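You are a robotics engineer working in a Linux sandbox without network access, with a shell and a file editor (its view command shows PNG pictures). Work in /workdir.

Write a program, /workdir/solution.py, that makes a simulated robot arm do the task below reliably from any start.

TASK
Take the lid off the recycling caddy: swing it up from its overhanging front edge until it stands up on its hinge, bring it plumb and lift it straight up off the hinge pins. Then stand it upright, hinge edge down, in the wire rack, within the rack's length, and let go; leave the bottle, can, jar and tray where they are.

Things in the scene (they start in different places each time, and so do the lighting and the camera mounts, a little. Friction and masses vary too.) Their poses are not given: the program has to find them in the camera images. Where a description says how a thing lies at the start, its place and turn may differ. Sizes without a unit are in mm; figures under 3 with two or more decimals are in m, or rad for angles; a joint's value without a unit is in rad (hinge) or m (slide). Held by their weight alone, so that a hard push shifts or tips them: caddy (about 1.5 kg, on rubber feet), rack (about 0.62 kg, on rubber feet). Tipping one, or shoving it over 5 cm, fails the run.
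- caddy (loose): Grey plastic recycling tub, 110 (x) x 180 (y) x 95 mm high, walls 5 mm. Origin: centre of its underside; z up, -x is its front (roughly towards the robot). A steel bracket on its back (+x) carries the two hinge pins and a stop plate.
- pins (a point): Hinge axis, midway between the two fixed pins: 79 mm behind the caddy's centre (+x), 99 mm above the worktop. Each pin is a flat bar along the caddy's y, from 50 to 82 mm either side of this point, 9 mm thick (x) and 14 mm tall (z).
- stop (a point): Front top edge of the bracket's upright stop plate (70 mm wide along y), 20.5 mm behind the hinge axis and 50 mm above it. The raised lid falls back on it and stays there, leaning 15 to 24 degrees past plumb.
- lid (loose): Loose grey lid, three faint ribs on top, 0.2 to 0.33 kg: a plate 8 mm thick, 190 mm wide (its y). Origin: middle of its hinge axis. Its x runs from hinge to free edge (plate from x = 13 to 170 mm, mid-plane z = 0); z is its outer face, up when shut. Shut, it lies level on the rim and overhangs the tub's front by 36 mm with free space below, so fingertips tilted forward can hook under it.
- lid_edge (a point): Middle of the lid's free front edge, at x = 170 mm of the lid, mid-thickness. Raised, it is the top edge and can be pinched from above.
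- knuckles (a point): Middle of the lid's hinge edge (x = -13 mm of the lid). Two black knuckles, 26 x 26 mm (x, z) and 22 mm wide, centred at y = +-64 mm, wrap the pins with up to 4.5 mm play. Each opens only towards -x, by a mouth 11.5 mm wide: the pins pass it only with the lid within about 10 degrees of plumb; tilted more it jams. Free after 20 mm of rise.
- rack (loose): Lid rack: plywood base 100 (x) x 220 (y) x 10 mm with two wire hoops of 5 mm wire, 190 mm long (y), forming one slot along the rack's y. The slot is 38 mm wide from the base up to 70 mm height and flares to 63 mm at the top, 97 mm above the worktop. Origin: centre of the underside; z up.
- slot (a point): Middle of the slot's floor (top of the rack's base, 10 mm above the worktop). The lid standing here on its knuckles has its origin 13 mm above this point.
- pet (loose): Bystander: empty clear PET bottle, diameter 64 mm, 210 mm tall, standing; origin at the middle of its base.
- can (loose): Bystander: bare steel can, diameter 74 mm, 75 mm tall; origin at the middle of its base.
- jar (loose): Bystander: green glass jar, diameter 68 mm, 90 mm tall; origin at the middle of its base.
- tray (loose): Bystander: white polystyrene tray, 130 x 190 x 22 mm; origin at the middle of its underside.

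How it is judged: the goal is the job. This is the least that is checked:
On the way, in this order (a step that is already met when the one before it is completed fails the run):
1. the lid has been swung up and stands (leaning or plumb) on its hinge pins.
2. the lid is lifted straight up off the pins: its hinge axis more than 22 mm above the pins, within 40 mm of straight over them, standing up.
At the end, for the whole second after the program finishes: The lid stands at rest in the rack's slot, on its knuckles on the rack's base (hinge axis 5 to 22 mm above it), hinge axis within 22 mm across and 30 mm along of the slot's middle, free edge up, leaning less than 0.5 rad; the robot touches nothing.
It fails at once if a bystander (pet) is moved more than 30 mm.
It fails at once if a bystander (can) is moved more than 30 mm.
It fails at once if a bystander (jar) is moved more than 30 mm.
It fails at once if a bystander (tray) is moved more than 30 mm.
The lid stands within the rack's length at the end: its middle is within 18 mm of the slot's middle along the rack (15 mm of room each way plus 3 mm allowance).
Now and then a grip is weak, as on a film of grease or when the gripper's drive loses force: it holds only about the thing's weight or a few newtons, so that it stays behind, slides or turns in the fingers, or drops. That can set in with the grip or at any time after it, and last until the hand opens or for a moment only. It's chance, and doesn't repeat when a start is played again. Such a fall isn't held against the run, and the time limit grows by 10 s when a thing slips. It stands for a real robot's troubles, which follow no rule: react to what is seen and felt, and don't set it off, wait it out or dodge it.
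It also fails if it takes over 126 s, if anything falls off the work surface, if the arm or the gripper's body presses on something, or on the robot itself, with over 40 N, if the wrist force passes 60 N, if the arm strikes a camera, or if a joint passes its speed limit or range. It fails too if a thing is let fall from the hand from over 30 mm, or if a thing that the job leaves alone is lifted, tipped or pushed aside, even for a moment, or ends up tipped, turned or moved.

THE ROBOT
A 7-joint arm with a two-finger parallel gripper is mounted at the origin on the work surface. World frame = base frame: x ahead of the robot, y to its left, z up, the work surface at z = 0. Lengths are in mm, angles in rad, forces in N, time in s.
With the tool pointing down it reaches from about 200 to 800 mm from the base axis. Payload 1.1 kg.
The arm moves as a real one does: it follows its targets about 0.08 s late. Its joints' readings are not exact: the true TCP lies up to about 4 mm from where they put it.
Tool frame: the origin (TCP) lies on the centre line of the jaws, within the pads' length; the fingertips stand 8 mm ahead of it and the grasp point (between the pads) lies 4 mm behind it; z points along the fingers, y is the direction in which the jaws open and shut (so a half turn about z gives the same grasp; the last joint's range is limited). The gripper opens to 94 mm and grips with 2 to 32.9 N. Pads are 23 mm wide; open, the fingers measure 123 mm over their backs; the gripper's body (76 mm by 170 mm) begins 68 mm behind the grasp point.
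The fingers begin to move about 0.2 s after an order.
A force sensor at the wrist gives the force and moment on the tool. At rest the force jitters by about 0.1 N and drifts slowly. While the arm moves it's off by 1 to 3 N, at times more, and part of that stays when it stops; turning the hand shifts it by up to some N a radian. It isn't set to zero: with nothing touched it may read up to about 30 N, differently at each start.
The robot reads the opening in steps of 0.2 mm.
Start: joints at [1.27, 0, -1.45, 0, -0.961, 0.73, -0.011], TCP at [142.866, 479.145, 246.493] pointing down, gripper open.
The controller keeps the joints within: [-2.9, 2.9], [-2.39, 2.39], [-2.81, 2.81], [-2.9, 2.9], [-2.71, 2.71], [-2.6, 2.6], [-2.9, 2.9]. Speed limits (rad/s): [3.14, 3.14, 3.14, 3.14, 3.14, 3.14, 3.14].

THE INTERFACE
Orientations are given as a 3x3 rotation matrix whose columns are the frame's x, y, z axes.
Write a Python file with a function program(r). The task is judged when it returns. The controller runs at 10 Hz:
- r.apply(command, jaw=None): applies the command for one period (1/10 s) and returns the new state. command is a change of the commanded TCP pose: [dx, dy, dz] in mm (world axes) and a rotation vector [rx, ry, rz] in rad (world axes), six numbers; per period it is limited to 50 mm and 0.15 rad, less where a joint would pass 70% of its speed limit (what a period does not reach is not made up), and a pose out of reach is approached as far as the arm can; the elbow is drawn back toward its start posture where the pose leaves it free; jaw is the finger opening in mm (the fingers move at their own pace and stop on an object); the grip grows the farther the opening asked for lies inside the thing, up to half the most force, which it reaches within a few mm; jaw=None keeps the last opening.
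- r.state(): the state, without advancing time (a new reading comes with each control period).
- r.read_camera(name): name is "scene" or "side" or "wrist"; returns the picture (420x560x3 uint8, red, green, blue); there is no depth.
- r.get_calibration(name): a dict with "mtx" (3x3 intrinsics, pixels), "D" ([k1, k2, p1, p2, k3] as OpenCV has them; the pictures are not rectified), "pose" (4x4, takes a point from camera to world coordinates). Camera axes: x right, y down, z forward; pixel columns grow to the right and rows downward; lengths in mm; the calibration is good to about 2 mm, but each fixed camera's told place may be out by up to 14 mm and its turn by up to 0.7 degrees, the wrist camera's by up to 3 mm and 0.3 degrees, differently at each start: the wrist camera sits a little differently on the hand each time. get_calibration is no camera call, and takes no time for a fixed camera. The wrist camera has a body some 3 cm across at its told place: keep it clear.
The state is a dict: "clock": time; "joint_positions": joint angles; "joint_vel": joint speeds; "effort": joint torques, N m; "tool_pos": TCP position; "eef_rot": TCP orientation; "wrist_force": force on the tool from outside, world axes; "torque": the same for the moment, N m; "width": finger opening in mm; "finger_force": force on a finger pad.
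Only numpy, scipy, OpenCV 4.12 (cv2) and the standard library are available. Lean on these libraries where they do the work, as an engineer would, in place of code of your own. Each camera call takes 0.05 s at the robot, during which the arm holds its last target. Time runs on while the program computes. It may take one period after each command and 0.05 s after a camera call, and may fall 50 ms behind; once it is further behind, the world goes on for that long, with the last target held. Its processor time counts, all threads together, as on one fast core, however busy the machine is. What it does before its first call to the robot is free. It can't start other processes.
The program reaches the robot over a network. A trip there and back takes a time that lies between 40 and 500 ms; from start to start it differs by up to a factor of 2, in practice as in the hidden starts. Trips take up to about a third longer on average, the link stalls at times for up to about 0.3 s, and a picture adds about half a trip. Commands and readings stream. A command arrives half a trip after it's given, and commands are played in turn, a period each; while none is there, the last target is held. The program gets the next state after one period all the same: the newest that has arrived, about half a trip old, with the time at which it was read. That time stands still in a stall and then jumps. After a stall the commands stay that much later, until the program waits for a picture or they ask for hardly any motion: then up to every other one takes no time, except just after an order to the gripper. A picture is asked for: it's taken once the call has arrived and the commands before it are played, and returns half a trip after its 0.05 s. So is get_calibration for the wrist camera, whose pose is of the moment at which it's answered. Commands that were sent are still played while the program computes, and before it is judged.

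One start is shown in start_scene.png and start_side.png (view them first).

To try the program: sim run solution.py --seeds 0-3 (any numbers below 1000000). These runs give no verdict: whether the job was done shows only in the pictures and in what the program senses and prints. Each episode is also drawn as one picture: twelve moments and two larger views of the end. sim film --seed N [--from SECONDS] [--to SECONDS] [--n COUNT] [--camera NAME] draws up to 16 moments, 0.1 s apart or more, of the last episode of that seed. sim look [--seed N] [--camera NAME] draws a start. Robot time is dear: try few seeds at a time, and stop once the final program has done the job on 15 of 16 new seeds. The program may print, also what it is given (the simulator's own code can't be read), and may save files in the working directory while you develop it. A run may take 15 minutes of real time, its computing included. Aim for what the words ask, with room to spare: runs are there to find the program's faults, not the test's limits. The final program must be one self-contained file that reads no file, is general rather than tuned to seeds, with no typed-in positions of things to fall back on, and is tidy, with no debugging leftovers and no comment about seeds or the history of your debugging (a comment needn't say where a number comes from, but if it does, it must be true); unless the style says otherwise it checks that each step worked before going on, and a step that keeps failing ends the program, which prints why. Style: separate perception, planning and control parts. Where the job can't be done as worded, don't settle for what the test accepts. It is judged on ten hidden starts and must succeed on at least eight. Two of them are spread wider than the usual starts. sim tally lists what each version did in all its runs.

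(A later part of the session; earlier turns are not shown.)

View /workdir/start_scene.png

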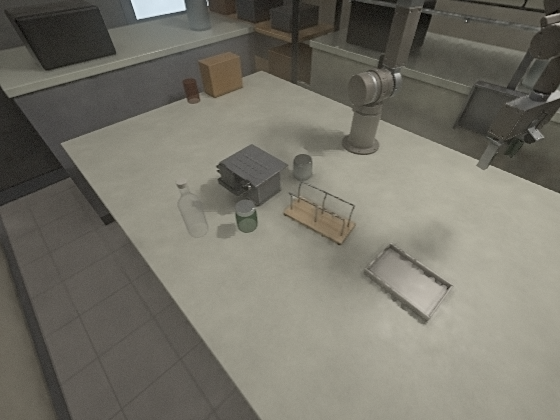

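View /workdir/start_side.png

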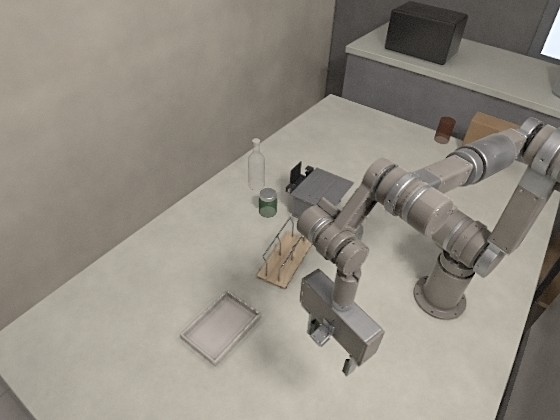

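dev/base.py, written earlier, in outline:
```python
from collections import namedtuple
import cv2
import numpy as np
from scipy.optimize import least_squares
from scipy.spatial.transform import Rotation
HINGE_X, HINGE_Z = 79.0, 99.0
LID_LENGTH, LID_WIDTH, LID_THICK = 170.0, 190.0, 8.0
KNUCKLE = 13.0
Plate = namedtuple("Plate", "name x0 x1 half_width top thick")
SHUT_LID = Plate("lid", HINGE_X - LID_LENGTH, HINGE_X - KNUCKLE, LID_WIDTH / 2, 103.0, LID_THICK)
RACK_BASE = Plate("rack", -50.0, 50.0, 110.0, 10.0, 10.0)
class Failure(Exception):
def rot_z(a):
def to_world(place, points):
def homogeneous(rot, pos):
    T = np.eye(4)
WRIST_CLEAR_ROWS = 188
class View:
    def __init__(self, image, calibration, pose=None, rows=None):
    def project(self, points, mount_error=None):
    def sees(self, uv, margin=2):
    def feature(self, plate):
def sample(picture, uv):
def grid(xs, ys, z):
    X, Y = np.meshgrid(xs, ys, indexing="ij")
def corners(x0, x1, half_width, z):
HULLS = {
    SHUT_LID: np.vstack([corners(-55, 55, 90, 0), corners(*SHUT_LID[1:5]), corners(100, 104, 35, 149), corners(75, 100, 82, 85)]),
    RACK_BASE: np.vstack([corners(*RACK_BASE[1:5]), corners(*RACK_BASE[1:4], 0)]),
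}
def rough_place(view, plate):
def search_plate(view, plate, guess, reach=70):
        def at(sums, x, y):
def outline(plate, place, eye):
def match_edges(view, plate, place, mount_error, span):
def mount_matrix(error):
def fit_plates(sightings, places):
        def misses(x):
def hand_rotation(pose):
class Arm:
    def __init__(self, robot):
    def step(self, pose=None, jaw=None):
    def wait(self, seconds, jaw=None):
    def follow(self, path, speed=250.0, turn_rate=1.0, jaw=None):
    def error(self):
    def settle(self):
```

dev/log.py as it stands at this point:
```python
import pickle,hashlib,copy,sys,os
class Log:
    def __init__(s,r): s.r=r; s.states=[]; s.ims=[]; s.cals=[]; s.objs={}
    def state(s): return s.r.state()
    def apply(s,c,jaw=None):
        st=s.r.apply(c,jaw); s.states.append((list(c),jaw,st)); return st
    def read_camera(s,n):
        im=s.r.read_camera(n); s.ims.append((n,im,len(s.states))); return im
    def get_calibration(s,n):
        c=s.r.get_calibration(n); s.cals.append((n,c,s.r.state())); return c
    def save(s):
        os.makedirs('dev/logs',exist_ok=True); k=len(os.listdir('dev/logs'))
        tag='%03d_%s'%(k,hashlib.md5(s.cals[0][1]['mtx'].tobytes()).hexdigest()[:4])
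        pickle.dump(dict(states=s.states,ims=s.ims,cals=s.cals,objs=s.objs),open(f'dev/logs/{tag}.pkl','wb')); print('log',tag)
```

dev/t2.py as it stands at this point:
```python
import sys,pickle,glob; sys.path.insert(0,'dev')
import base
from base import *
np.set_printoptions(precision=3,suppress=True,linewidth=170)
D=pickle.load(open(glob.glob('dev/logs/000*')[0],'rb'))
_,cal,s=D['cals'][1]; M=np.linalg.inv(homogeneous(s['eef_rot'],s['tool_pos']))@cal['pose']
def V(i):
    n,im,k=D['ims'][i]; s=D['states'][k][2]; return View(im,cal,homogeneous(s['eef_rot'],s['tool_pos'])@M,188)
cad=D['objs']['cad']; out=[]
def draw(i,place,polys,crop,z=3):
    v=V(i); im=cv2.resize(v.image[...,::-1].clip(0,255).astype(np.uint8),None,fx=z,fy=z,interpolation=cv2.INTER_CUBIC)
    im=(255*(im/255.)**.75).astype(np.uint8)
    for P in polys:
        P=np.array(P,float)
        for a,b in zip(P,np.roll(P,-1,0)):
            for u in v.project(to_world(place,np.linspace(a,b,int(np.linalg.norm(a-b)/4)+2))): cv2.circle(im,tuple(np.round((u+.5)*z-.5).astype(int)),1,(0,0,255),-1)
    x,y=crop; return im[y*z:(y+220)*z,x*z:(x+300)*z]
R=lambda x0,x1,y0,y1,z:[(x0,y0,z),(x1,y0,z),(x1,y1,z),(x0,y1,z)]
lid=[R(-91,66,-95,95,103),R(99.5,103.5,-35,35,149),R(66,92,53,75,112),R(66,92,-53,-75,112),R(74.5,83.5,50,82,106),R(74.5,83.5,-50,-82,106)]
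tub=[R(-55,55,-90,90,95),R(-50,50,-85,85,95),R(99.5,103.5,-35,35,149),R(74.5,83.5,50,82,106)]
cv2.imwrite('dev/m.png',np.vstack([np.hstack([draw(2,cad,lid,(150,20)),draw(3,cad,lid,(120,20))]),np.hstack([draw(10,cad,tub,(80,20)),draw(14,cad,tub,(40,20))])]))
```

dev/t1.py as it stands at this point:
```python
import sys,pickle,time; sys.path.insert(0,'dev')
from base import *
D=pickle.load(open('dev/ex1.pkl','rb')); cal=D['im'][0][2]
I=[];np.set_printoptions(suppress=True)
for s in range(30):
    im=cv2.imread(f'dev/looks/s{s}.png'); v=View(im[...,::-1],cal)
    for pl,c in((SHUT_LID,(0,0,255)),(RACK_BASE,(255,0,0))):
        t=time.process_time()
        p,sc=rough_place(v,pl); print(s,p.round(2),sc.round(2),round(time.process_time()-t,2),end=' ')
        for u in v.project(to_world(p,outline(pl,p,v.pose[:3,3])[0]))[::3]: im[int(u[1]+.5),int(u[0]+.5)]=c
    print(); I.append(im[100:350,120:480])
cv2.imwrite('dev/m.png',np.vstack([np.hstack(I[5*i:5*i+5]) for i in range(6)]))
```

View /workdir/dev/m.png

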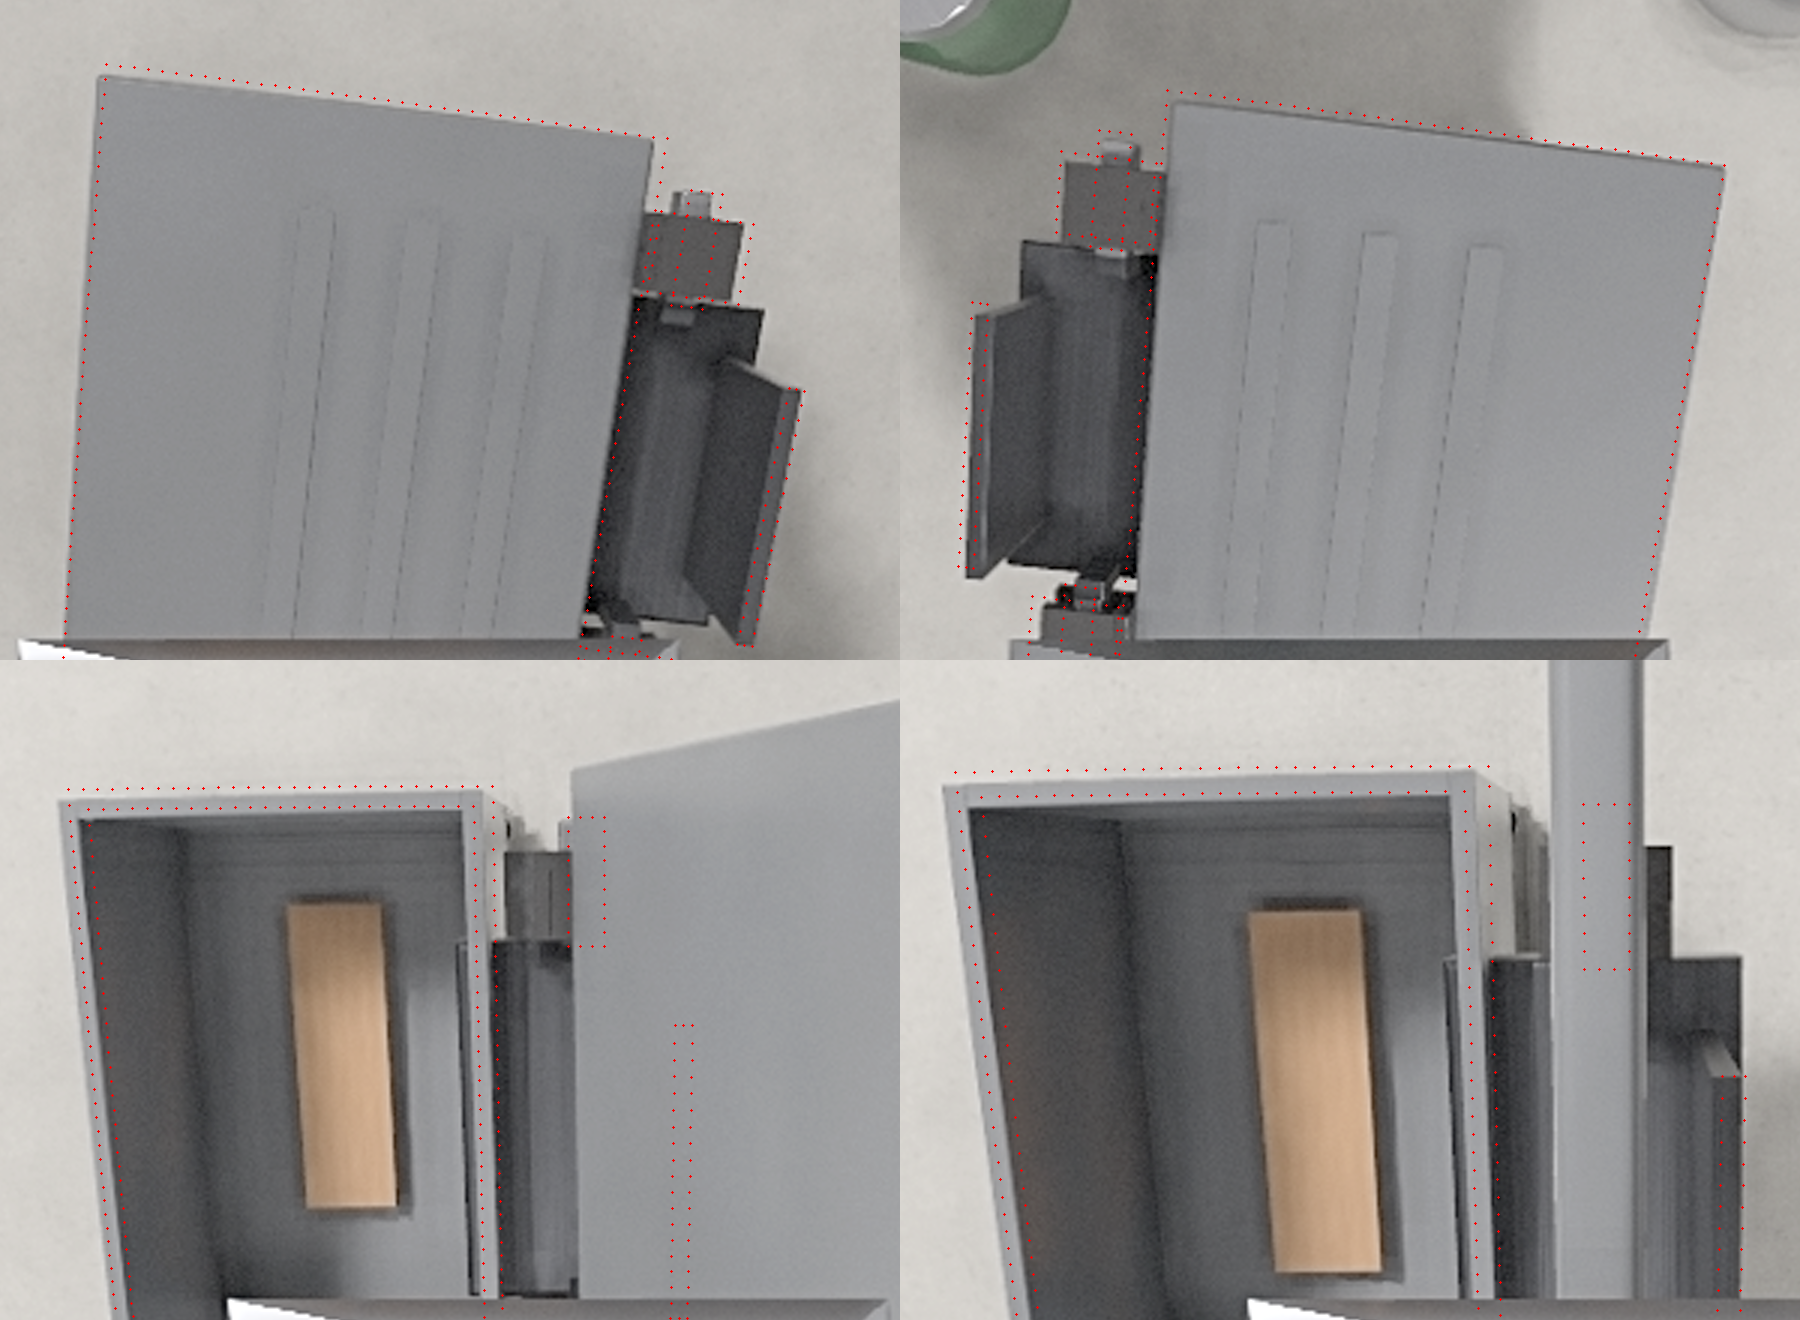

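```bash
cd /workdir; cat > dev/t3.py <<'E'
import sys,pickle,glob; sys.path.insert(0,'dev')
from base import *
np.set_printoptions(precision=3,suppress=True,linewidth=170)
D=pickle.load(open(glob.glob('dev/logs/000*')[0],'rb'))
_,cal,s=D['cals'][1]; M=np.linalg.inv(homogeneous(s['eef_rot'],s['tool_pos']))@cal['pose']
def V(i):
    n,im,k=D['ims'][i]; s=D['states'][k][2]; return View(im,cal,homogeneous(s['eef_rot'],s['tool_pos'])@M,225)
def edges(*sides):
    P=[];N=[]
    for a,b,n in sides:
        p=np.linspace(a,b,int(np.linalg.norm(np.subtract(a,b))/3)+1); P.append(p);N.append(np.tile(n,(len(p),1)))
    return np.vstack(P),np.vstack(N).astype(float)
X,Y=np.eye(3)[:2]
LID=edges(((-91,-90,103),(-91,90,103),-X),((66,-72,103),(66,72,103),-X),((-86,95,103),(61,95,103),Y),((-86,-95,103),(61,-95,103),-Y))
RIM=edges(((-50,-80,95),(-50,80,95),-X),((50,55,95),(50,80,95),X),((50,-55,95),(50,-80,95),X),((-45,85,95),(45,85,95),Y),((-45,-85,95),(45,-85,95),-Y),
          ((-55,-85,95),(-55,85,95),-X),((-50,90,95),(50,90,95),Y),((-50,-90,95),(50,-90,95),-Y))
def match(v,E,place,m,span):
    points,normals=E
    uv = v.project(to_world(place, points), m)
    along = v.project(to_world(place, points + np.cross(normals, [0, 0, 1])), m) - uv
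    outward = v.project(to_world(place, points + normals), m) - uv
    across = along[:, ::-1] * [1, -1] / np.linalg.norm(along, axis=1, keepdims=True)
    across *= np.sign((across * outward).sum(1, keepdims=True))
    steps = np.arange(-span - 1, span + 1.01, 0.25)
    g=-cv2.GaussianBlur(v.image.mean(2),(0,0),.7)
    profile = sample(g, uv[:, None] + steps[:, None] * across[:, None])
    drop = profile[:, :-8] - profile[:, 8:]
    peak = drop.argmax(1)
    found = v.sees(uv, span + 1) & (drop.max(1) > 4) & (peak > 0) & (peak < drop.shape[1] - 1)
    edge = uv + steps[4:-4][peak, None] * across
    return points[found], edge[found], across[found],normals[found]
def fit(S,x):
    prior = np.array([1.7] * 3 + [0.003] * 3)*4
    for span in (6,3,2):
        Ms=[match(v,E,x[6:],mount_matrix(x[:6]),span) for v,E in S]
        def mis(x): return [((v.project(to_world(x[6:],m[0]),mount_matrix(x[:6]))-m[1])*m[2]).sum(1) for (v,E),m in zip(S,Ms)]
        def f(x):
            r=np.concatenate(mis(x)); return np.r_[r/(1+(r/.7)**2)**.25,x[:6]/prior*4]
        x=least_squares(f,x,x_scale=np.r_[prior,1,1,.01]).x
    print(x)
    for r,m in zip(mis(x),Ms):
        key=[(tuple(n),round(p@n)) for p,n in zip(m[0],m[3])]
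        print('  ',[(k[1],int(k[0][0]),int(k[0][1]),key.count(k),round(float(np.median(r[[q==k for q in key]])),2)) for k in sorted(set(key))])
    return x
x0=np.r_[np.zeros(6),D['objs']['cad']]
x=fit([(V(2),LID),(V(3),LID)],x0)
fit([(V(2),LID),(V(3),LID),(V(10),RIM)],x)
x=fit([(V(2),LID),(V(3),LID),(V(10),RIM),(V(14),RIM)],x)
s=D['states'][324][2]; T=homogeneous(s['eef_rot'],s['tool_pos']); v=V(14)
print(v.project(np.array([[-70,y,-31] for y in(-4,4)])@T[:3,:3].T+T[:3,3],mount_matrix(x[:6])))
print(v.image[70,240:300].mean(1).round())
h=rot_z(x[8]).T@(T[:3,3]+T[:3,2]*138-[x[6],x[7],0]); print('hinge in caddy',h, np.arctan2(-T[1,0],-T[0,0])-np.pi/2-x[8])
E
python3 dev/t3.py
```

```text
[ -0.291  -0.147  -2.067   0.001  -0.      0.    531.828 127.541  -0.213]
   [(-66, -1, 0, 39, 0.0), (91, -1, 0, 51, -0.01), (95, 0, 1, 50, -0.01)]
   [(-66, -1, 0, 42, -0.01), (91, -1, 0, 42, -0.02), (95, 0, -1, 50, 0.01)]
[ -0.495  -0.791  -0.965   0.      0.001   0.004 531.729 127.522  -0.216]
   [(-66, -1, 0, 38, 0.06), (91, -1, 0, 50, 0.55), (95, 0, 1, 50, -0.03)]
   [(-66, -1, 0, 41, -0.28), (91, -1, 0, 42, 0.24), (95, 0, -1, 50, -0.0)]
   [(50, -1, 0, 39, -0.47), (55, -1, 0, 40, -0.24), (85, 0, 1, 31, -0.02), (90, 0, 1, 34, 0.25), (50, 1, 0, 9, -0.26)]
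[  0.584  -0.687  -0.392   0.001  -0.002   0.003 531.764 127.51   -0.216]
   [(-66, -1, 0, 38, -0.11), (91, -1, 0, 50, 0.74), (95, 0, 1, 50, -0.02)]
   [(-66, -1, 0, 41, -0.52), (91, -1, 0, 42, 0.46), (95, 0, -1, 50, -0.0)]
   [(50, -1, 0, 39, -0.23), (55, -1, 0, 40, -0.0), (85, 0, 1, 31, -0.01), (90, 0, 1, 34, 0.26), (50, 1, 0, 9, -0.26)]
   [(50, -1, 0, 31, -0.46), (55, -1, 0, 33, -0.21), (85, 0, 1, 31, -0.25), (90, 0, 1, 34, 0.23), (50, 1, 0, 9, -0.54)]
[[281.098  93.853]
 [248.633  93.956]]
[153. 153. 148.  92.  90. 118.  99.  92. 100. 109. 148. 187. 193. 187. 185. 189. 186. 140. 144. 142. 149. 152. 155. 150. 147. 146. 144. 145. 144. 144. 142. 143. 143.
 139. 141. 144. 139. 141. 140. 141. 138. 132. 128. 107.  91.  81.  87. 105. 183. 200. 199. 193. 195. 194. 191. 195. 196. 191. 193. 196.]
hinge in caddy [80.857  0.15  98.712] -0.010520800329977126
```

```bash
cd /workdir; cat > solution.py <<'E'
"""Take the lid off the recycling caddy and stand it in the wire rack.

Lengths are in mm, angles in rad, forces in N.
A place is (x, y, yaw) of a thing on the worktop.
A hand pose is (x, y, z, yaw, tilt): at yaw 0 the jaws open along world y and the
wrist camera is on the +x side; tilt swings the fingertips forward from straight down.

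Parts: perception (pictures to places), planning (places to hand poses),
control (hand poses to commands), and the job, which runs and checks the steps.
"""
from collections import namedtuple

import cv2
import numpy as np
from scipy.optimize import least_squares
from scipy.spatial.transform import Rotation

# Caddy frame.
HINGE_X, HINGE_Z = 79.0, 99.0
HANGING_HINGE_Z = 97.0      # the lid's axis while its knuckles hang on the pins
# Lid frame.
LID_LENGTH, LID_HALF_WIDTH, LID_THICKNESS, KNUCKLE = 170.0, 95.0, 8.0, 13.0
# Rack frame.
SLOT_FLOOR_Z, RACK_TOP_Z = 10.0, 97.0
TALLEST_THING = 210.0
# Hand.
FINGERTIP, FINGER_HALF_WIDTH, JAW_OPEN, HAND_LENGTH = 8.0, 11.5, 94.0, 290.0

X, Y, Z = np.eye(3)


class Failure(Exception):
    """The job cannot go on."""


class Slip(Exception):
    """The lid is not, or no longer, held as it should be."""


def rot_z(angle):
    return Rotation.from_rotvec([0, 0, angle]).as_matrix()


def to_world(place, points):
    return np.asarray(points, float) @ rot_z(place[2]).T + [place[0], place[1], 0]


def homogeneous(rotation, position):
    matrix = np.eye(4)
    matrix[:3, :3], matrix[:3, 3] = rotation, position
    return matrix


def grid(xs, ys, z):
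    x, y = np.meshgrid(xs, ys, indexing="ij")
    return np.dstack([x, y, np.full(x.shape, float(z))])


# ---------------------------------------------------------------- perception

WRIST_CLEAR_ROWS = 190      # lower down, the wrist camera sees the hand itself
MOUNT_SIGMA = np.array([1.7] * 3 + [0.003] * 3)

# An outline is level: points, and normals that run from high to low values of its feature.
Outline = namedtuple("Outline", "feature points normals")
StandingLid = namedtuple("StandingLid", "x y lean")


def make_outline(feature, z, sides):
    points, normals = [], []
    for start, end, normal in sides:
        count = int(np.linalg.norm(np.subtract(end, start)) / 3) + 1
        points += list(np.linspace([*start, z], [*end, z], count))
        normals += [normal] * count
    return Outline(feature, np.array(points), np.array(normals))


def box_corners(x0, x1, half_width, z):
    return grid([x0, x1], [-half_width, half_width], z).reshape(-1, 3)


# The lid is darker than the worktop but lighter than the bracket along its hinge edge.
SHUT_LID = make_outline("dark", 103, [
    ((-91, -90), (-91, 90), -X), ((66, -72), (66, 72), -X),
    ((-86, 95), (61, 95), Y), ((-86, -95), (61, -95), -Y)])
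# The rim is darker than the worktop and lighter than the tub's inside.
TUB_RIM = make_outline("dark", 95, [
    ((-55, -85), (-55, 85), -X), ((-50, 90), (50, 90), Y), ((-50, -90), (50, -90), -Y),
    ((-50, -80), (-50, 80), -X), ((-45, 85), (45, 85), Y), ((-45, -85), (45, -85), -Y),
    ((50, 55), (50, 80), X), ((50, -55), (50, -80), X)])
RACK_BASE = make_outline("wood", SLOT_FLOOR_Z, [
    ((-50, -105), (-50, 105), -X), ((50, -105), (50, 105), X),
    ((-45, 110), (45, 110), Y), ((-45, -110), (45, -110), -Y)])
CADDY_SOLID = np.vstack([box_corners(-55, 55, 90, 0), box_corners(-91, 66, 95, 103),
                         box_corners(100, 104, 35, 149), box_corners(75, 100, 82, 85)])
RACK_SOLID = np.vstack([box_corners(-50, 50, 110, 0), box_corners(-50, 50, 110, SLOT_FLOOR_Z)])


class View:
    """A picture, as feature maps, with the camera that took it."""

    def __init__(self, image, calibration, pose, rows=None):
        self.mtx, self.distortion = np.array(calibration["mtx"]), np.array(calibration["D"])
        self.pose = np.array(pose)
        self.size = np.array([image.shape[1], rows or image.shape[0]])
        colour = cv2.GaussianBlur(image.astype(np.float32) + 1, (0, 0), 0.7)
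        grey = colour.mean(2)
        self.features = {"dark": -grey / np.percentile(grey[:self.size[1]], 75),
                         "wood": np.log(colour[..., 0] / colour[..., 2])}

    def project(self, points, mount_error=None):
        pose = self.pose
        if mount_error is not None:
            pose = pose @ homogeneous(Rotation.from_rotvec(mount_error[3:]).as_matrix(), mount_error[:3])
        local = (points - pose[:3, 3]) @ pose[:3, :3]
        xy = local[..., :2] / np.maximum(local[..., 2:], 1)
        r2 = np.minimum((xy ** 2).sum(-1, keepdims=True), 2)
        xy = xy * (1 + self.distortion[0] * r2 + self.distortion[1] * r2 ** 2)
        return xy * np.diag(self.mtx)[:2] + self.mtx[:2, 2]

    def sees(self, pixels, margin=3):
        return ((pixels >= margin) & (pixels < self.size - 1 - margin)).all(-1)

    def sample(self, feature, pixels):
        return cv2.remap(self.features[feature], pixels.astype(np.float32), None,
                         cv2.INTER_LINEAR, borderMode=cv2.BORDER_REPLICATE)


def silhouette_scores(view, feature, solid, shifts, gap):
    """Mean contrast (-1 to 1) across a convex solid's silhouette, for each shift of the solid."""
    middle = view.project(solid + shifts.mean(0)).astype(np.float32)
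    start = view.project(solid[cv2.convexHull(middle, returnPoints=False)[:, 0]] + shifts[:, None])
    side = np.roll(start, -1, axis=1) - start
    length = np.linalg.norm(side, axis=2) + 1e-6
    inward = gap * side[..., ::-1] * [-1, 1] / length[..., None]
    total, seen = 0, 1e-6
    for share in np.arange(0.025, 1, 0.05):
        pixels = start + share * side
        contrast = view.sample(feature, pixels + inward) - view.sample(feature, pixels - inward)
        weight = length * view.sees(pixels)
        total = total + (np.tanh(contrast / 0.2) * weight).sum(1)
        seen = seen + weight.sum(1)
    return total / seen


def rough_place(view, feature, solid):
    """Place of the caddy or the rack in a fixed camera's picture, to a few cm."""
    cell = 5
    points = grid(np.arange(100, 900, cell), np.arange(-650, 650, cell), solid[:, 2].mean())
    pixels = view.project(points)
    top_view = view.sample(feature, pixels)
    width = int(np.ptp(solid[:, 0]) * 0.7 / cell) | 1
    blob = cv2.blur(top_view, (width,) * 2) - cv2.blur(top_view, (width + 40,) * 2)
    x, y = points[..., 0], points[..., 1]
    workspace = (np.abs(np.hypot(x, y) - 540) < 250) & (x > 230) & (np.abs(y) < 500) & view.sees(pixels)
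    centre = points[workspace][blob[workspace].argmax()] * [1, 1, 0]
    steps = np.arange(-140, 141, 7)
    shifts = centre + grid(steps, steps, 0).reshape(-1, 3)
    yaws = np.arange(-0.7, 0.71, 0.1)
    scores = np.array([silhouette_scores(view, feature, solid @ rot_z(yaw).T, shifts, 2) for yaw in yaws])
    i, j = np.unravel_index(scores.argmax(), scores.shape)
    return np.array([*shifts[j, :2], yaws[i]])


def search_outline(view, outline, guess, reach=60, turn=0.3):
    """The place near the guess at which most of the outline lies on edges."""
    cell, half = 2.0, 60
    kernels = np.zeros((2, 2 * half + 1, 2 * half + 1), np.float32)
    rows, columns = (np.round(outline.points[:, :2] / cell).astype(int) + half).T
    kernels[:, rows, columns] = -outline.normals[:, :2].T
    steps = cell * np.arange(-half - reach // cell, half + reach // cell + 1)
    best_score, best = -np.inf, None
    for yaw in guess[2] + np.arange(-turn, turn + 0.01, 0.03):
        frame = [guess[0], guess[1], yaw]
        pixels = view.project(to_world(frame, grid(steps, steps, outline.points[0, 2])))
        slopes = np.gradient(view.sample(outline.feature, pixels))
        scores = sum(cv2.matchTemplate(np.tanh(slope / 0.05) * view.sees(pixels), kernel, cv2.TM_CCORR)
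                     for slope, kernel in zip(slopes, kernels))
        if scores.max() > best_score:
            i, j = np.unravel_index(scores.argmax(), scores.shape)
            best_score = scores.max()
            best = np.array([*to_world(frame, [steps[half + i], steps[half + j], 0])[:2], yaw])
    return best


def match_edges(view, outline, place, mount_error, span):
    """For each outline point: the edge within span pixels, the direction across it, found, in view."""
    def pixels_of(offsets):
        return view.project(to_world(place, outline.points + offsets), mount_error)

    pixels = pixels_of(0)
    along = pixels_of(np.cross(outline.normals, Z)) - pixels
    across = along[:, ::-1] * [1, -1] / np.linalg.norm(along, axis=1, keepdims=True)
    across *= np.sign((across * (pixels_of(outline.normals) - pixels)).sum(1, keepdims=True))
    steps = np.arange(-span - 1, span + 1.01, 0.25)
    profile = view.sample(outline.feature, pixels[:, None] + steps[:, None] * across[:, None])
    drop = profile[:, :-8] - profile[:, 8:]
    peak = drop.argmax(1)
    seen = view.sees(pixels, span + 1)
    found = seen & (drop.max(1) > 0.035) & (peak > 0) & (peak < drop.shape[1] - 1)
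    return pixels + steps[4:-4][peak, None] * across, across, found, seen


def fit_outline(views, outline, place, mount_error=None):
    """Fit a place to wrist pictures; if no camera mount error is given, fit that too.

    Returns the place, the mount error and the share of the outline that lies on edges
    (of the sides along x or of those along y, whichever is less).
    """
    def unpack(x):
        return x[:3], x[3:] * MOUNT_SIGMA if mount_error is None else mount_error

    def misses(x):
        place, error = unpack(x)
        points = to_world(place, outline.points)
        return np.array([((view.project(points, error) - edge) * across).sum(1)
                         for view, edge, across in zip(views, edges, acrosses)])

    def residuals(x):
        miss = misses(x)[found]
        return np.r_[miss / (1 + (miss / 0.7) ** 2) ** 0.25, x[3:], (x[:3] - place) * 1e-3]

    x = np.r_[place, np.zeros(6)]
    for span in (9, 4, 2):
        matches = [match_edges(view, outline, *unpack(x), span) for view in views]
        edges, acrosses, found, seen = map(np.array, zip(*matches))
        x = least_squares(residuals, x, x_scale=[1, 1, 0.01] + [1] * 6, max_nfev=30).x
    good = found & (np.abs(misses(x)) < 1.5)
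    support = min(good[:, sides].sum() / max(seen[:, sides].sum(), 10) for sides in (outline.normals[:, :2] != 0).T)
    return (*unpack(x), support)


def find_standing_lid(view, place, hinge, leans):
    """The lid standing with its axis near hinge (in the place's frame), or None."""
    plate = np.vstack([box_corners(-LID_THICKNESS / 2, LID_THICKNESS / 2, LID_HALF_WIDTH, z)
                       for z in (KNUCKLE, LID_LENGTH)])
    spots = hinge + grid(np.arange(-9, 10, 3), np.arange(-40, 41, 2), 0).reshape(-1, 3)
    shifts = to_world(place, spots)
    scores = np.array([
        silhouette_scores(view, "dark", Rotation.from_euler("ZY", [place[2], lean]).apply(plate), shifts, 3)
        for lean in leans])
    i, j = np.unravel_index(scores.argmax(), scores.shape)
    print("standing", spots[j], leans[i], scores.max())  #DBG
    return StandingLid(*spots[j, :2], leans[i]) if scores.max() > 0.25 else None


def held_edge_distance(view, tool, depth):
    """How far the held lid's top edge is from the wrist camera, from how thick it looks.

    depth is how far behind the TCP the edge was gripped.
    """
    camera = (np.linalg.inv(tool) @ view.pose)[:3, 3]
    step = 0.05
    offsets = np.arange(-12, 12, step)
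    points = grid(camera[0] + np.arange(-14, 19), offsets, -depth) @ tool[:3, :3].T + tool[:3, 3]
    profiles = view.sample("dark", view.project(points))
    strength = np.tanh(np.abs(profiles[:, 10:] - profiles[:, :-10]) / 0.08).mean(0)
    widths = np.arange(int(0.55 * LID_THICKNESS / step), int(1.12 * LID_THICKNESS / step))
    width = max(widths, key=lambda w: np.minimum(strength[w:], strength[:-w]).max())
    return (-depth - camera[2]) * LID_THICKNESS / (width * step)


# ------------------------------------------------------------------ planning

LOOK_Z = 345.0
GRIP_DEPTH = 42.0           # of the TCP below the lid's top edge
HOOK_DEPTH = 32.0           # of the fingertips past the lid's edge, along the fingers
HELD_DROP = LID_LENGTH + KNUCKLE - GRIP_DEPTH       # from the TCP down to the knuckles' feet
CARRY_Z = TALLEST_THING + 12 + HELD_DROP
WRIST_TURN_LIMIT = 2.7


def hand_pose(place, x, y, z, yaw=0.0, tilt=0.0):
    return np.array([*to_world(place, [x, y, z]), place[2] + yaw, tilt])


def bearing(place):
    return np.arctan2(place[1], place[0])


def look_pose(place, x, yaw):
    pose = hand_pose(place, x, 0, LOOK_Z, yaw)
    pose[3] = np.clip(pose[3], bearing(pose) - WRIST_TURN_LIMIT, bearing(pose) + WRIST_TURN_LIMIT)
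    return pose


def pinch_yaw(caddy, rack):
    """The quarter turn that keeps the last joint furthest from its limits at both places."""
    return min((np.pi / 2, -np.pi / 2), key=lambda yaw: max(abs(p[2] + yaw - bearing(p)) for p in (caddy, rack)))


def plan_swing(caddy):
    """Paths that bring the shut fingers to the lid's edge, put them under it, and swing it past plumb."""
    # Close to the base the hand tilts less, so that the wrist stays clear of the shoulder.
    edge_reach = np.linalg.norm(to_world(caddy, [HINGE_X - LID_LENGTH, 0, 0]))
    tilt = np.arcsin(np.clip((edge_reach - 200) / HAND_LENGTH, 0.47, 0.6))
    ahead = np.array([np.sin(tilt), -np.cos(tilt)])
    flank = np.array([np.cos(tilt), np.sin(tilt)])

    def tip_at(point):
        x, z = point - FINGERTIP * ahead - FINGER_HALF_WIDTH * flank
        return hand_pose(caddy, x, 0, z, tilt=tilt)

    def underside(angle, radius=LID_LENGTH):
        cos, sin = np.cos(angle), np.sin(angle)
        return np.array([HINGE_X, HINGE_Z]) + radius * np.array([-cos, sin]) - LID_THICKNESS / 2 * np.array([sin, cos])

    edge = underside(0)
    approach = [tip_at(edge - 40 * ahead - 12 * flank + [0, 60]), tip_at(edge - 15 * ahead - 10 * flank)]
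    hook = [tip_at(edge + HOOK_DEPTH * ahead - 6 * flank)]
    # The edge rides on the fingers' flank until the lid lies along them; from there the tips push.
    swing = [tip_at(underside(a) + HOOK_DEPTH * ahead) for a in np.linspace(0.03, np.pi / 2 - tilt, 15)]
    swing += [tip_at(underside(a, LID_LENGTH - HOOK_DEPTH)) for a in np.linspace(np.pi / 2 - tilt, 1.78, 15)]
    return approach, hook, swing


def plan_pinch(place, lid, hinge_z, yaw):
    """Poses with the open jaws over and around a leaning lid's top edge, then with it plumb, then to grip."""
    top_x = lid.x + 0.8 * LID_LENGTH * np.sin(lid.lean)
    top_z = hinge_z + LID_LENGTH
    around_z = top_z - 32
    return [hand_pose(place, x, lid.y, z, yaw) for x, z in (
        (top_x, top_z + 25), (top_x, around_z), (lid.x, around_z), (lid.x, top_z - GRIP_DEPTH))]


def plan_carry(start, caddy, rack, yaw):
    """Straight up, forward away from the stop plate, over everything, and down to just above the rack."""
    clear = start + [0, 0, 40, 0, 0]
    return [clear, hand_pose(caddy, 10, 0, CARRY_Z, yaw), hand_pose(rack, 0, 0, CARRY_Z, yaw),
            hand_pose(rack, 0, 0, RACK_TOP_Z + HELD_DROP + GRIP_DEPTH, yaw)]


# ------------------------------------------------------------------- control

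PERIOD = 0.1


def hand_rotation(pose):
    return Rotation.from_euler("ZY", [pose[3], np.pi - pose[4]]).as_matrix()


class Arm:
    """Streams hand poses to the robot and keeps its latest readings."""

    def __init__(self, robot):
        self.robot = robot
        self.state = robot.state()
        self.wrist_calibration = robot.get_calibration("wrist")
        self.mount = np.linalg.inv(self.tool) @ np.array(self.wrist_calibration["pose"])
        self.forces = [np.array(self.state["wrist_force"])]
        self.adopt_measured_pose()

    @property
    def tool(self):
        return homogeneous(self.state["eef_rot"], self.state["tool_pos"])

    def force(self, readings=2):
        return np.mean(self.forces[-readings:], axis=0)

    def adopt_measured_pose(self):
        self.target = tool = self.tool
        yaw = np.arctan2(tool[0, 1], -tool[1, 1]) + np.pi
        yaw = (yaw - bearing(tool[:, 3]) + np.pi) % (2 * np.pi) - np.pi + bearing(tool[:, 3])
        tilt = np.arctan2(tool[:2, 2] @ [np.cos(yaw), np.sin(yaw)], -tool[2, 2])
        self.pose = np.array([*tool[:3, 3], yaw, tilt])

    def step(self, pose=None, jaw=None):
        if pose is not None:
            self.pose = np.array(pose, float)
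        target = homogeneous(hand_rotation(self.pose), self.pose[:3])
        turn = Rotation.from_matrix(target[:3, :3] @ self.target[:3, :3].T).as_rotvec()
        self.state = self.robot.apply(np.r_[target[:3, 3] - self.target[:3, 3], turn], jaw)
        self.target = target
        self.forces.append(np.array(self.state["wrist_force"]))

    def hold(self, seconds):
        for _ in range(round(seconds / PERIOD)):
            self.step()

    def has_arrived(self):
        turn = Rotation.from_matrix(self.target[:3, :3] @ self.tool[:3, :3].T).magnitude()
        return (np.linalg.norm(self.target[:3, 3] - self.tool[:3, 3]) < 2 and turn < 0.012
                and np.abs(self.state["joint_vel"]).max() < 0.02)

    def follow(self, path, speed=250.0, turn_rate=1.3, jaw=None, stop=None, ramp=4):
        """Run along the path without waiting for the arm. False if stop() ended it early."""
        path = np.vstack([self.pose, path])
        legs = np.diff(path, axis=0)
        times = np.maximum(np.linalg.norm(legs[:, :3], axis=1) / speed, np.linalg.norm(legs[:, 3:], axis=1) / turn_rate)
        times = np.r_[0, np.cumsum(times + 1e-6)]
        pace = np.convolve(np.ones(int(np.ceil(times[-1] / PERIOD))), np.ones(ramp))
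        poses = np.array([np.interp(np.cumsum(pace) / pace.sum() * times[-1], times, column) for column in path.T]).T
        smooth = np.vstack([path[:1], poses, path[-1:]])
        if ramp > 1:
            poses[:-1] = ((smooth[:-2] + smooth[1:-1] + smooth[2:]) / 3)[:-1]
        for pose in poses:
            self.step(pose, jaw)
            if stop and stop():
                return False
        return True

    def move(self, path, stop=None, **how):
        """Run along the path and wait until the arm is there. False if stop() ended it early."""
        for _ in range(3):
            if not self.follow(path, stop=stop, **how):
                return False
            for _ in range(20):
                self.step()
                if stop and stop():
                    return False
                if self.has_arrived():
                    return True
            # The controller does not make up what a period failed to reach.
            print("not arrived", self.target[:3, 3] - self.tool[:3, 3], self.state["joint_positions"])  #DBG
            self.adopt_measured_pose()
            path = path[-1:]
        raise Failure("the arm cannot reach " + str(np.round(path[-1][:3])))

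    def pushed(self, limit):
        """A stop condition: the wrist force has changed by more than limit."""
        base = self.force(3)
        return lambda: np.linalg.norm(self.force() - base) > limit

    def set_jaw(self, opening):
        """Move the fingers until they are at the opening or press on something."""
        for _ in range(25):
            closing = opening < self.state["width"]
            self.step(jaw=opening)
            if abs(self.state["width"] - opening) < 1.5 or (closing and self.state["finger_force"] > 12):
                return

    def holds_lid(self):
        return abs(self.state["width"] - LID_THICKNESS) < 3

    def look(self):
        image = self.robot.read_camera("wrist")
        self.step()
        return View(image, self.wrist_calibration, self.tool @ self.mount, WRIST_CLEAR_ROWS)

    def look_fixed(self, camera):
        calibration = self.robot.get_calibration(camera)
        return View(self.robot.read_camera(camera), calibration, calibration["pose"])


# ----------------------------------------------------------------------- job

MIN_SUPPORT = 0.45
JAW_LOOSE = 20.0            # the lid stands free between the pads but cannot fall over
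LIP_RISE = 4.0              # rise at which the knuckles' lips come level with the pins' undersides
FREE_RISE = 25.0
MOUTH_SEARCH = (0.0, -1.5, 1.5, -3.0, 3.0, -0.7, 0.7)


class Job:
    def __init__(self, robot):
        self.arm = Arm(robot)
        self.caddy = self.rack = self.mount_error = self.yaw = None

    def mark(self, *a):  #DBG
        s = self.arm.state; print(round(s["clock"], 1), len(self.arm.forces), *a)  #DBG

    def run(self):
        self.survey()
        self.swing_up()
        for _ in range(4):
            try:
                lid = self.find_raised_lid()
                self.lift_off(lid)
            except Slip as slip:
                print("Trying again:", slip)
                self.withdraw()
                continue
            try:
                self.carry()
                self.set_down()
            except Slip as slip:
                print("Looking for the lid:", slip)
            if self.settle_in_rack():
                return
        raise Failure("the lid keeps slipping")

    # Finding things

    def look_down_on(self, outline, place, x, yaw):
        """A wrist picture of the outline, and its place to a few mm."""
        for _ in range(2):
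            self.arm.move([look_pose(place, x, yaw)])
            view = self.arm.look()
            guess, place = place, search_outline(view, outline, place)
            self.mark("search", guess, place)  #DBG
            if np.linalg.norm(place[:2] - guess[:2]) < 35:
                break
        return view, place

    def survey(self):
        """Find the rack and the caddy. Two opposite views of the lid also give the camera's mount error."""
        for camera in ("scene", "side"):
            fixed = self.arm.look_fixed(camera)
            rack, caddy = rough_place(fixed, "wood", RACK_SOLID), rough_place(fixed, "dark", CADDY_SOLID)
            self.arm.follow([np.r_[self.arm.pose[:2], LOOK_Z, self.arm.pose[3:]]])
            rack_view, rack = self.look_down_on(RACK_BASE, rack, -55, 0)
            left_view, caddy = self.look_down_on(SHUT_LID, caddy, 0, np.pi / 2)
            self.arm.move([look_pose(caddy, 0, -np.pi / 2)])
            self.caddy, self.mount_error, lid_support = fit_outline([left_view, self.arm.look()], SHUT_LID, caddy)
            self.rack, _, rack_support = fit_outline([rack_view], RACK_BASE, rack, self.mount_error)
            self.mark("survey", self.caddy, self.rack, self.mount_error, lid_support, rack_support)  #DBG
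            if min(lid_support, rack_support) > MIN_SUPPORT:
                self.yaw = pinch_yaw(self.caddy, self.rack)
                return
        raise Failure("the caddy and the rack cannot both be made out")

    def locate(self, view, outline):
        """The caddy's place from one of its outlines, or None if that is not to be seen."""
        guess = search_outline(view, outline, self.caddy, reach=16, turn=0.09)
        place, _, support = fit_outline([view], outline, guess, self.mount_error)
        self.mark("locate", place - self.caddy, support)  #DBG
        return place if support > MIN_SUPPORT else None

    def find_raised_lid(self):
        """Check that the lid stands on its hinge, swinging it up again if it is shut."""
        for _ in range(3):
            self.arm.move([look_pose(self.caddy, 40, self.yaw)], jaw=JAW_OPEN)
            view = self.arm.look()
            rim = self.locate(view, TUB_RIM)
            if rim is not None:
                self.caddy = rim
                lid = find_standing_lid(view, rim, [HINGE_X, 0, HANGING_HINGE_Z], np.arange(0, 0.56, 0.015))
                if lid is None:
                    raise Failure("the lid is no longer on the caddy")
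                return lid._replace(x=HINGE_X)
            shut = self.locate(view, SHUT_LID)
            if shut is None:
                raise Failure("the lid is neither shut nor raised")
            self.swing_up(shut)
        raise Failure("the lid does not stay up")

    # Handling the lid

    def swing_up(self, place=None):
        """Hook the shut fingers under the lid's edge and swing it back onto its stop."""
        arm = self.arm
        place = self.caddy if place is None else place
        approach, hook, swing = plan_swing(place)
        arm.move(approach, jaw=0)
        self.mark("hook", arm.state["joint_positions"])  #DBG
        blocked = arm.pushed(9)
        if not arm.move(hook, speed=50, stop=blocked):
            print("The fingers met something on their way under the lid.")
            arm.follow(approach[::-1], speed=100)
        elif not arm.move(swing, speed=70, stop=blocked):
            print("The lid resisted the swing.")
            done = int(np.argmin([np.linalg.norm(pose[:3] - arm.pose[:3]) for pose in swing]))
            arm.follow(swing[:done][::-1] + hook + approach[::-1], speed=70)
        self.mark("swung")  #DBG
        arm.follow([arm.pose + [*(rot_z(place[2]) @ [-40, 0, 0])[:2], LOOK_Z - 30 - arm.pose[2], 0, 0]])

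    def pinch(self, place, lid, hinge_z):
        """Bring the standing lid plumb between the jaws and grip it. Returns the unloaded force reading."""
        arm = self.arm
        over, around, plumb, grip = plan_pinch(place, lid, hinge_z, self.yaw)
        arm.move([over], jaw=JAW_OPEN)
        if not arm.move([around], speed=70, stop=arm.pushed(7)):
            arm.move([over])
            raise Slip("a finger landed on the lid")
        arm.follow([plumb], speed=40, jaw=60)
        arm.move([grip], speed=15, jaw=JAW_LOOSE)
        return self.close_on_lid()

    def close_on_lid(self):
        self.arm.hold(0.3)
        unloaded = self.arm.force(3)[2]
        self.arm.set_jaw(0)
        self.mark("grip", self.arm.state["width"], self.arm.state["finger_force"])  #DBG
        if not self.arm.holds_lid():
            raise Slip("the jaws did not close on the lid")
        return unloaded

    def lift_off(self, lid):
        """Grip the lid and raise it clear of the pins, feeling for the knuckles' mouths."""
        arm = self.arm
        unloaded = self.pinch(self.caddy, lid, HANGING_HINGE_Z)
        rest_z = arm.pose[2]

        def pose(shift, rise):
            return hand_pose(self.caddy, lid.x + shift, lid.y, rest_z + rise, self.yaw)

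        def edge_distance():
            view = arm.look()
            return held_edge_distance(view, arm.tool, GRIP_DEPTH)

        shifts, regrips, gripped_distance = list(MOUTH_SEARCH), 0, None
        while shifts and regrips < 3:
            shift = shifts[0]
            arm.move([pose(shift, LIP_RISE / 2)], speed=8, ramp=1)
            distance = edge_distance()
            gripped_distance = gripped_distance or distance
            arm.hold(0.2)
            hanging = min(arm.force(3)[2], unloaded - 2)
            self.mark("hang", unloaded - arm.force(3)[2], distance, rot_z(self.caddy[2]).T @ (arm.tool[:3, 3] + 128 * arm.tool[:3, 2] - arm.pose[:3]))  #DBG

            def caught(limit):
                return lambda: arm.force()[2] < hanging - limit

            free = (arm.follow([pose(shift, LIP_RISE + 3)], speed=2.5, ramp=1, stop=caught(1.5))
                    and arm.move([pose(shift, FREE_RISE)], speed=10, stop=caught(3)))
            if not free:
                self.mark("caught", arm.pose[2] - rest_z)  #DBG
                arm.move([pose(shift, LIP_RISE / 2)], speed=25, ramp=1)
                shifts.pop(0)
                continue
            slide = edge_distance() - gripped_distance
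            self.mark("free", slide, unloaded - arm.force(3)[2])  #DBG
            if slide < 8 and arm.holds_lid():
                return
            print("The lid slid in the fingers; gripping it again.")
            arm.move([pose(shift, min(slide, FREE_RISE))], speed=15)
            arm.set_jaw(JAW_LOOSE)
            arm.move([pose(shift, 0)], speed=40)
            unloaded, gripped_distance, regrips = self.close_on_lid(), None, regrips + 1
        arm.move([pose(0, 0)], speed=10)
        raise Slip("the lid does not come off the pins")

    def carry(self):
        if not self.arm.move(plan_carry(self.arm.pose, self.caddy, self.rack, self.yaw), ramp=6,
                             stop=lambda: not self.arm.holds_lid()):
            raise Slip("it dropped on the way")
        self.mark("over rack")  #DBG

    def set_down(self):
        """Lower the lid until the rack's base bears it. It may hang lower in the fingers than it was gripped."""
        arm = self.arm
        arm.hold(0.2)
        hanging = arm.force(3)[2]
        contact_z = SLOT_FLOOR_Z + HELD_DROP

        def lower(z, speed, limit):
            pose = hand_pose(self.rack, 0, 0, z, self.yaw)
            return arm.follow([pose], speed=speed, ramp=2,
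                              stop=lambda: arm.force()[2] > hanging + limit or not arm.holds_lid())

        if arm.pose[2] > contact_z + GRIP_DEPTH + 10:
            lower(contact_z + GRIP_DEPTH + 10, 50, 6)
        if lower(contact_z + 7, 15, 3) and lower(contact_z - 10, 4, 2):
            raise Failure("the lid does not meet the rack's base")
        self.mark("down", arm.tool[2, 3] - contact_z, arm.pose[2] - contact_z)  #DBG
        arm.step(np.r_[arm.pose[:2], arm.tool[2, 3], arm.pose[3:]])
        if not arm.holds_lid():
            raise Slip("it slid out over the rack")
        arm.hold(0.3)
        arm.set_jaw(JAW_LOOSE)

    def withdraw(self):
        """Let go and rise straight up."""
        self.arm.set_jaw(45)
        self.arm.follow([np.r_[self.arm.pose[:2], max(self.arm.pose[2], LOOK_Z - 45), self.arm.pose[3:]]], speed=120)

    def settle_in_rack(self):
        """Check that the lid stands in the rack, and move it to the middle if it is off. False if it is not there."""
        hinge_z = SLOT_FLOOR_Z + KNUCKLE
        for _ in range(3):
            self.withdraw()
            self.arm.move([hand_pose(self.rack, -105, 0, LOOK_Z, tilt=0.26)])
            lid = find_standing_lid(self.arm.look(), self.rack, [0, 0, hinge_z], np.arange(-0.39, 0.4, 0.015))
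            if lid is None:
                return False
            if abs(lid.y) <= 10:
                return True
            print("The lid stands off the rack's middle; moving it.")
            try:
                self.arm.follow([look_pose(self.rack, 0, self.yaw)])
                self.pinch(self.rack, lid, hinge_z)
                self.arm.move([self.arm.pose + [0, 0, 12, 0, 0]], speed=20)
                self.arm.move([hand_pose(self.rack, 0, 0, self.arm.pose[2], self.yaw)], speed=30)
                self.set_down()
            except Slip as slip:
                print("Trying again:", slip)
        self.withdraw()
        raise Failure("the lid cannot be brought to the rack's middle")


def program(r):
    try:
        Job(r).run()
        print("The lid stands in the rack.")
    except Failure as failure:
        print("Stopped:", failure)
E
cat > dev/run.py <<'E'
import sys; sys.path[:0]=['dev','.']
import numpy as np
np.set_printoptions(precision=3,suppress=True,linewidth=170)
import solution
from log import Log
def program(r):
    r=Log(r)
    try: solution.program(r)
    finally: r.save()
E
cat > dev/t4.py <<'E'
import sys,pickle,glob,time; sys.path.insert(0,'.')
from solution import *
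np.set_printoptions(precision=3,suppress=True,linewidth=170)
D=pickle.load(open(glob.glob('dev/logs/000*')[0],'rb'))
_,cal,s=D['cals'][1]; M=np.linalg.inv(homogeneous(s['eef_rot'],s['tool_pos']))@cal['pose']
def T(i): s=D['states'][D['ims'][i][2]][2]; return homogeneous(s['eef_rot'],s['tool_pos'])
def V(i): return View(D['ims'][i][1],cal,T(i)@M,190)
t=time.process_time()
c=D['cals'][0][1]; f=View(D['ims'][0][1],c,c['pose']); rack,cad=rough_place(f,'wood',RACK_SOLID),rough_place(f,'dark',CADDY_SOLID);print(rack,cad,time.process_time()-t)
rack=search_outline(V(1),RACK_BASE,rack);cad=search_outline(V(2),SHUT_LID,cad);print(rack,cad,time.process_time()-t)
cad,e,s=fit_outline([V(2),V(3)],SHUT_LID,cad);print(cad,e,s,fit_outline([V(1)],RACK_BASE,rack,e),time.process_time()-t)
for i in (2,10):
  for o in (TUB_RIM,SHUT_LID): print(i,fit_outline([V(i)],o,search_outline(V(i),o,cad,16,.09),e)[::2])
  print(find_standing_lid(V(i),cad,[79,0,97],np.arange(0,.56,.015)),time.process_time()-t)
print(held_edge_distance(V(14),T(14),30))
class R:
    def state(s): return D['states'][136][2]
    def get_calibration(s,n): return cal
print(Arm(R()).pose)
c0=pickle.load(open('dev/ex1.pkl','rb'))['im'][0][2]
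for s in range(30):
    v=View(cv2.imread(f'dev/looks/s{s}.png')[...,::-1],c0,c0['pose']); print(s,rough_place(v,'dark',CADDY_SOLID),rough_place(v,'wood',RACK_SOLID))
E
python3 dev/t4.py
```

```text
[ 550.  -216.     0.1] [532.  124.   -0.1] 0.8442639000000001
[ 561.74  -212.812    0.1  ] [532.436 125.952  -0.22 ] 1.3309955420000001
[531.803 127.558  -0.214] [-0.228 -0.135 -2.139  0.001 -0.     0.   ] 1.0 (array([ 563.664, -212.679,    0.099]), array([-0.228, -0.135, -2.139,  0.001, -0.   ,  0.   ]), np.float64(0.8387096774193549)) 1.66782649
2 (array([550.275, 129.185,  -0.216]), np.float64(0.04819277108433735))
2 (array([531.863, 127.549,  -0.212]), np.float64(1.0))
standing [ 70. -40.  97.] 0.0 0.518207435187145
StandingLid(x=np.float64(70.0), y=np.float64(-40.0), lean=np.float64(0.0)) 2.2014708610000002
10 (array([530.8  , 127.321,  -0.214]), np.float64(1.0))
10 (array([519.618, 119.261,  -0.212]), np.float64(0.43137254901960786))
standing [ 73. -36.  97.] 0.0 0.8067073987842774
StandingLid(x=np.float64(73.0), y=np.float64(-36.0), lean=np.float64(0.0)) 2.7993358589999997
115.6603633652955
[415.481 155.037 102.238  -0.226   0.613]
0 [532.  124.   -0.1] [ 552.  -218.     0.1]
1 [ 591.  -189.     0.3] [390. 217.  -0.]
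2 [557.  229.   -0.1] [ 518.  -126.    -0.2]
3 [ 541.  -127.     0.2] [542.  225.   -0.1]
4 [540.  110.   -0.2] [ 628.  -266.    -0.1]
5 [ 423. -266.   -0.] [509.  297.   -0.2]
6 [514. 289.  -0.] [ 662.  -220.    -0.1]
7 [ 544.  -219.    -0.1] [372.  322.    0.2]
8 [496.  303.    0.3] [478. -55.  -0.]
9 [ 471.  -178.     0.1] [596.   87.    0.2]
10 [441.  137.   -0.2] [ 562.  -158.     0.1]
11 [421.  285.   -0.2] [ 391.  -227.    -0.2]
12 [ 461.  -233.    -0.2] [598.  297.   -0.2]
13 [ 548. -239.   -0.] [498.  112.   -0.1]
14 [ 466.  -124.     0.2] [585.  245.    0.1]
15 [447.  179.   -0.2] [ 460.  -298.    -0.1]
16 [ 511.  -281.     0.1] [525.  249.    0.2]
17 [567. 201.  -0.] [ 474.  -178.     0.1]
18 [ 501.  -191.    -0.2] [559.  145.    0.1]
19 [ 603.  -150.    -0.1] [490.  312.    0.1]
20 [ 544. -175.   -0.] [394.  247.    0.3]
21 [519.  153.   -0.1] [ 438.  -153.    -0.1]
22 [610.  -60.    0.1] [554.  252.    0.2]
23 [608.  211.   -0.1] [468.  -41.   -0.1]
24 [ 450.  -249.     0.1] [416.  147.   -0.2]
25 [575.  74.  -0.] [ 430.  -160.     0.1]
26 [543.  297.    0.1] [ 480.  -116.    -0.1]
27 [ 563.  -162.     0.2] [420.  318.   -0.1]
28 [504.  132.   -0.2] [ 617.  -178.     0.2]
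29 [508. 332.  -0.] [ 495. -266.   -0.]
```

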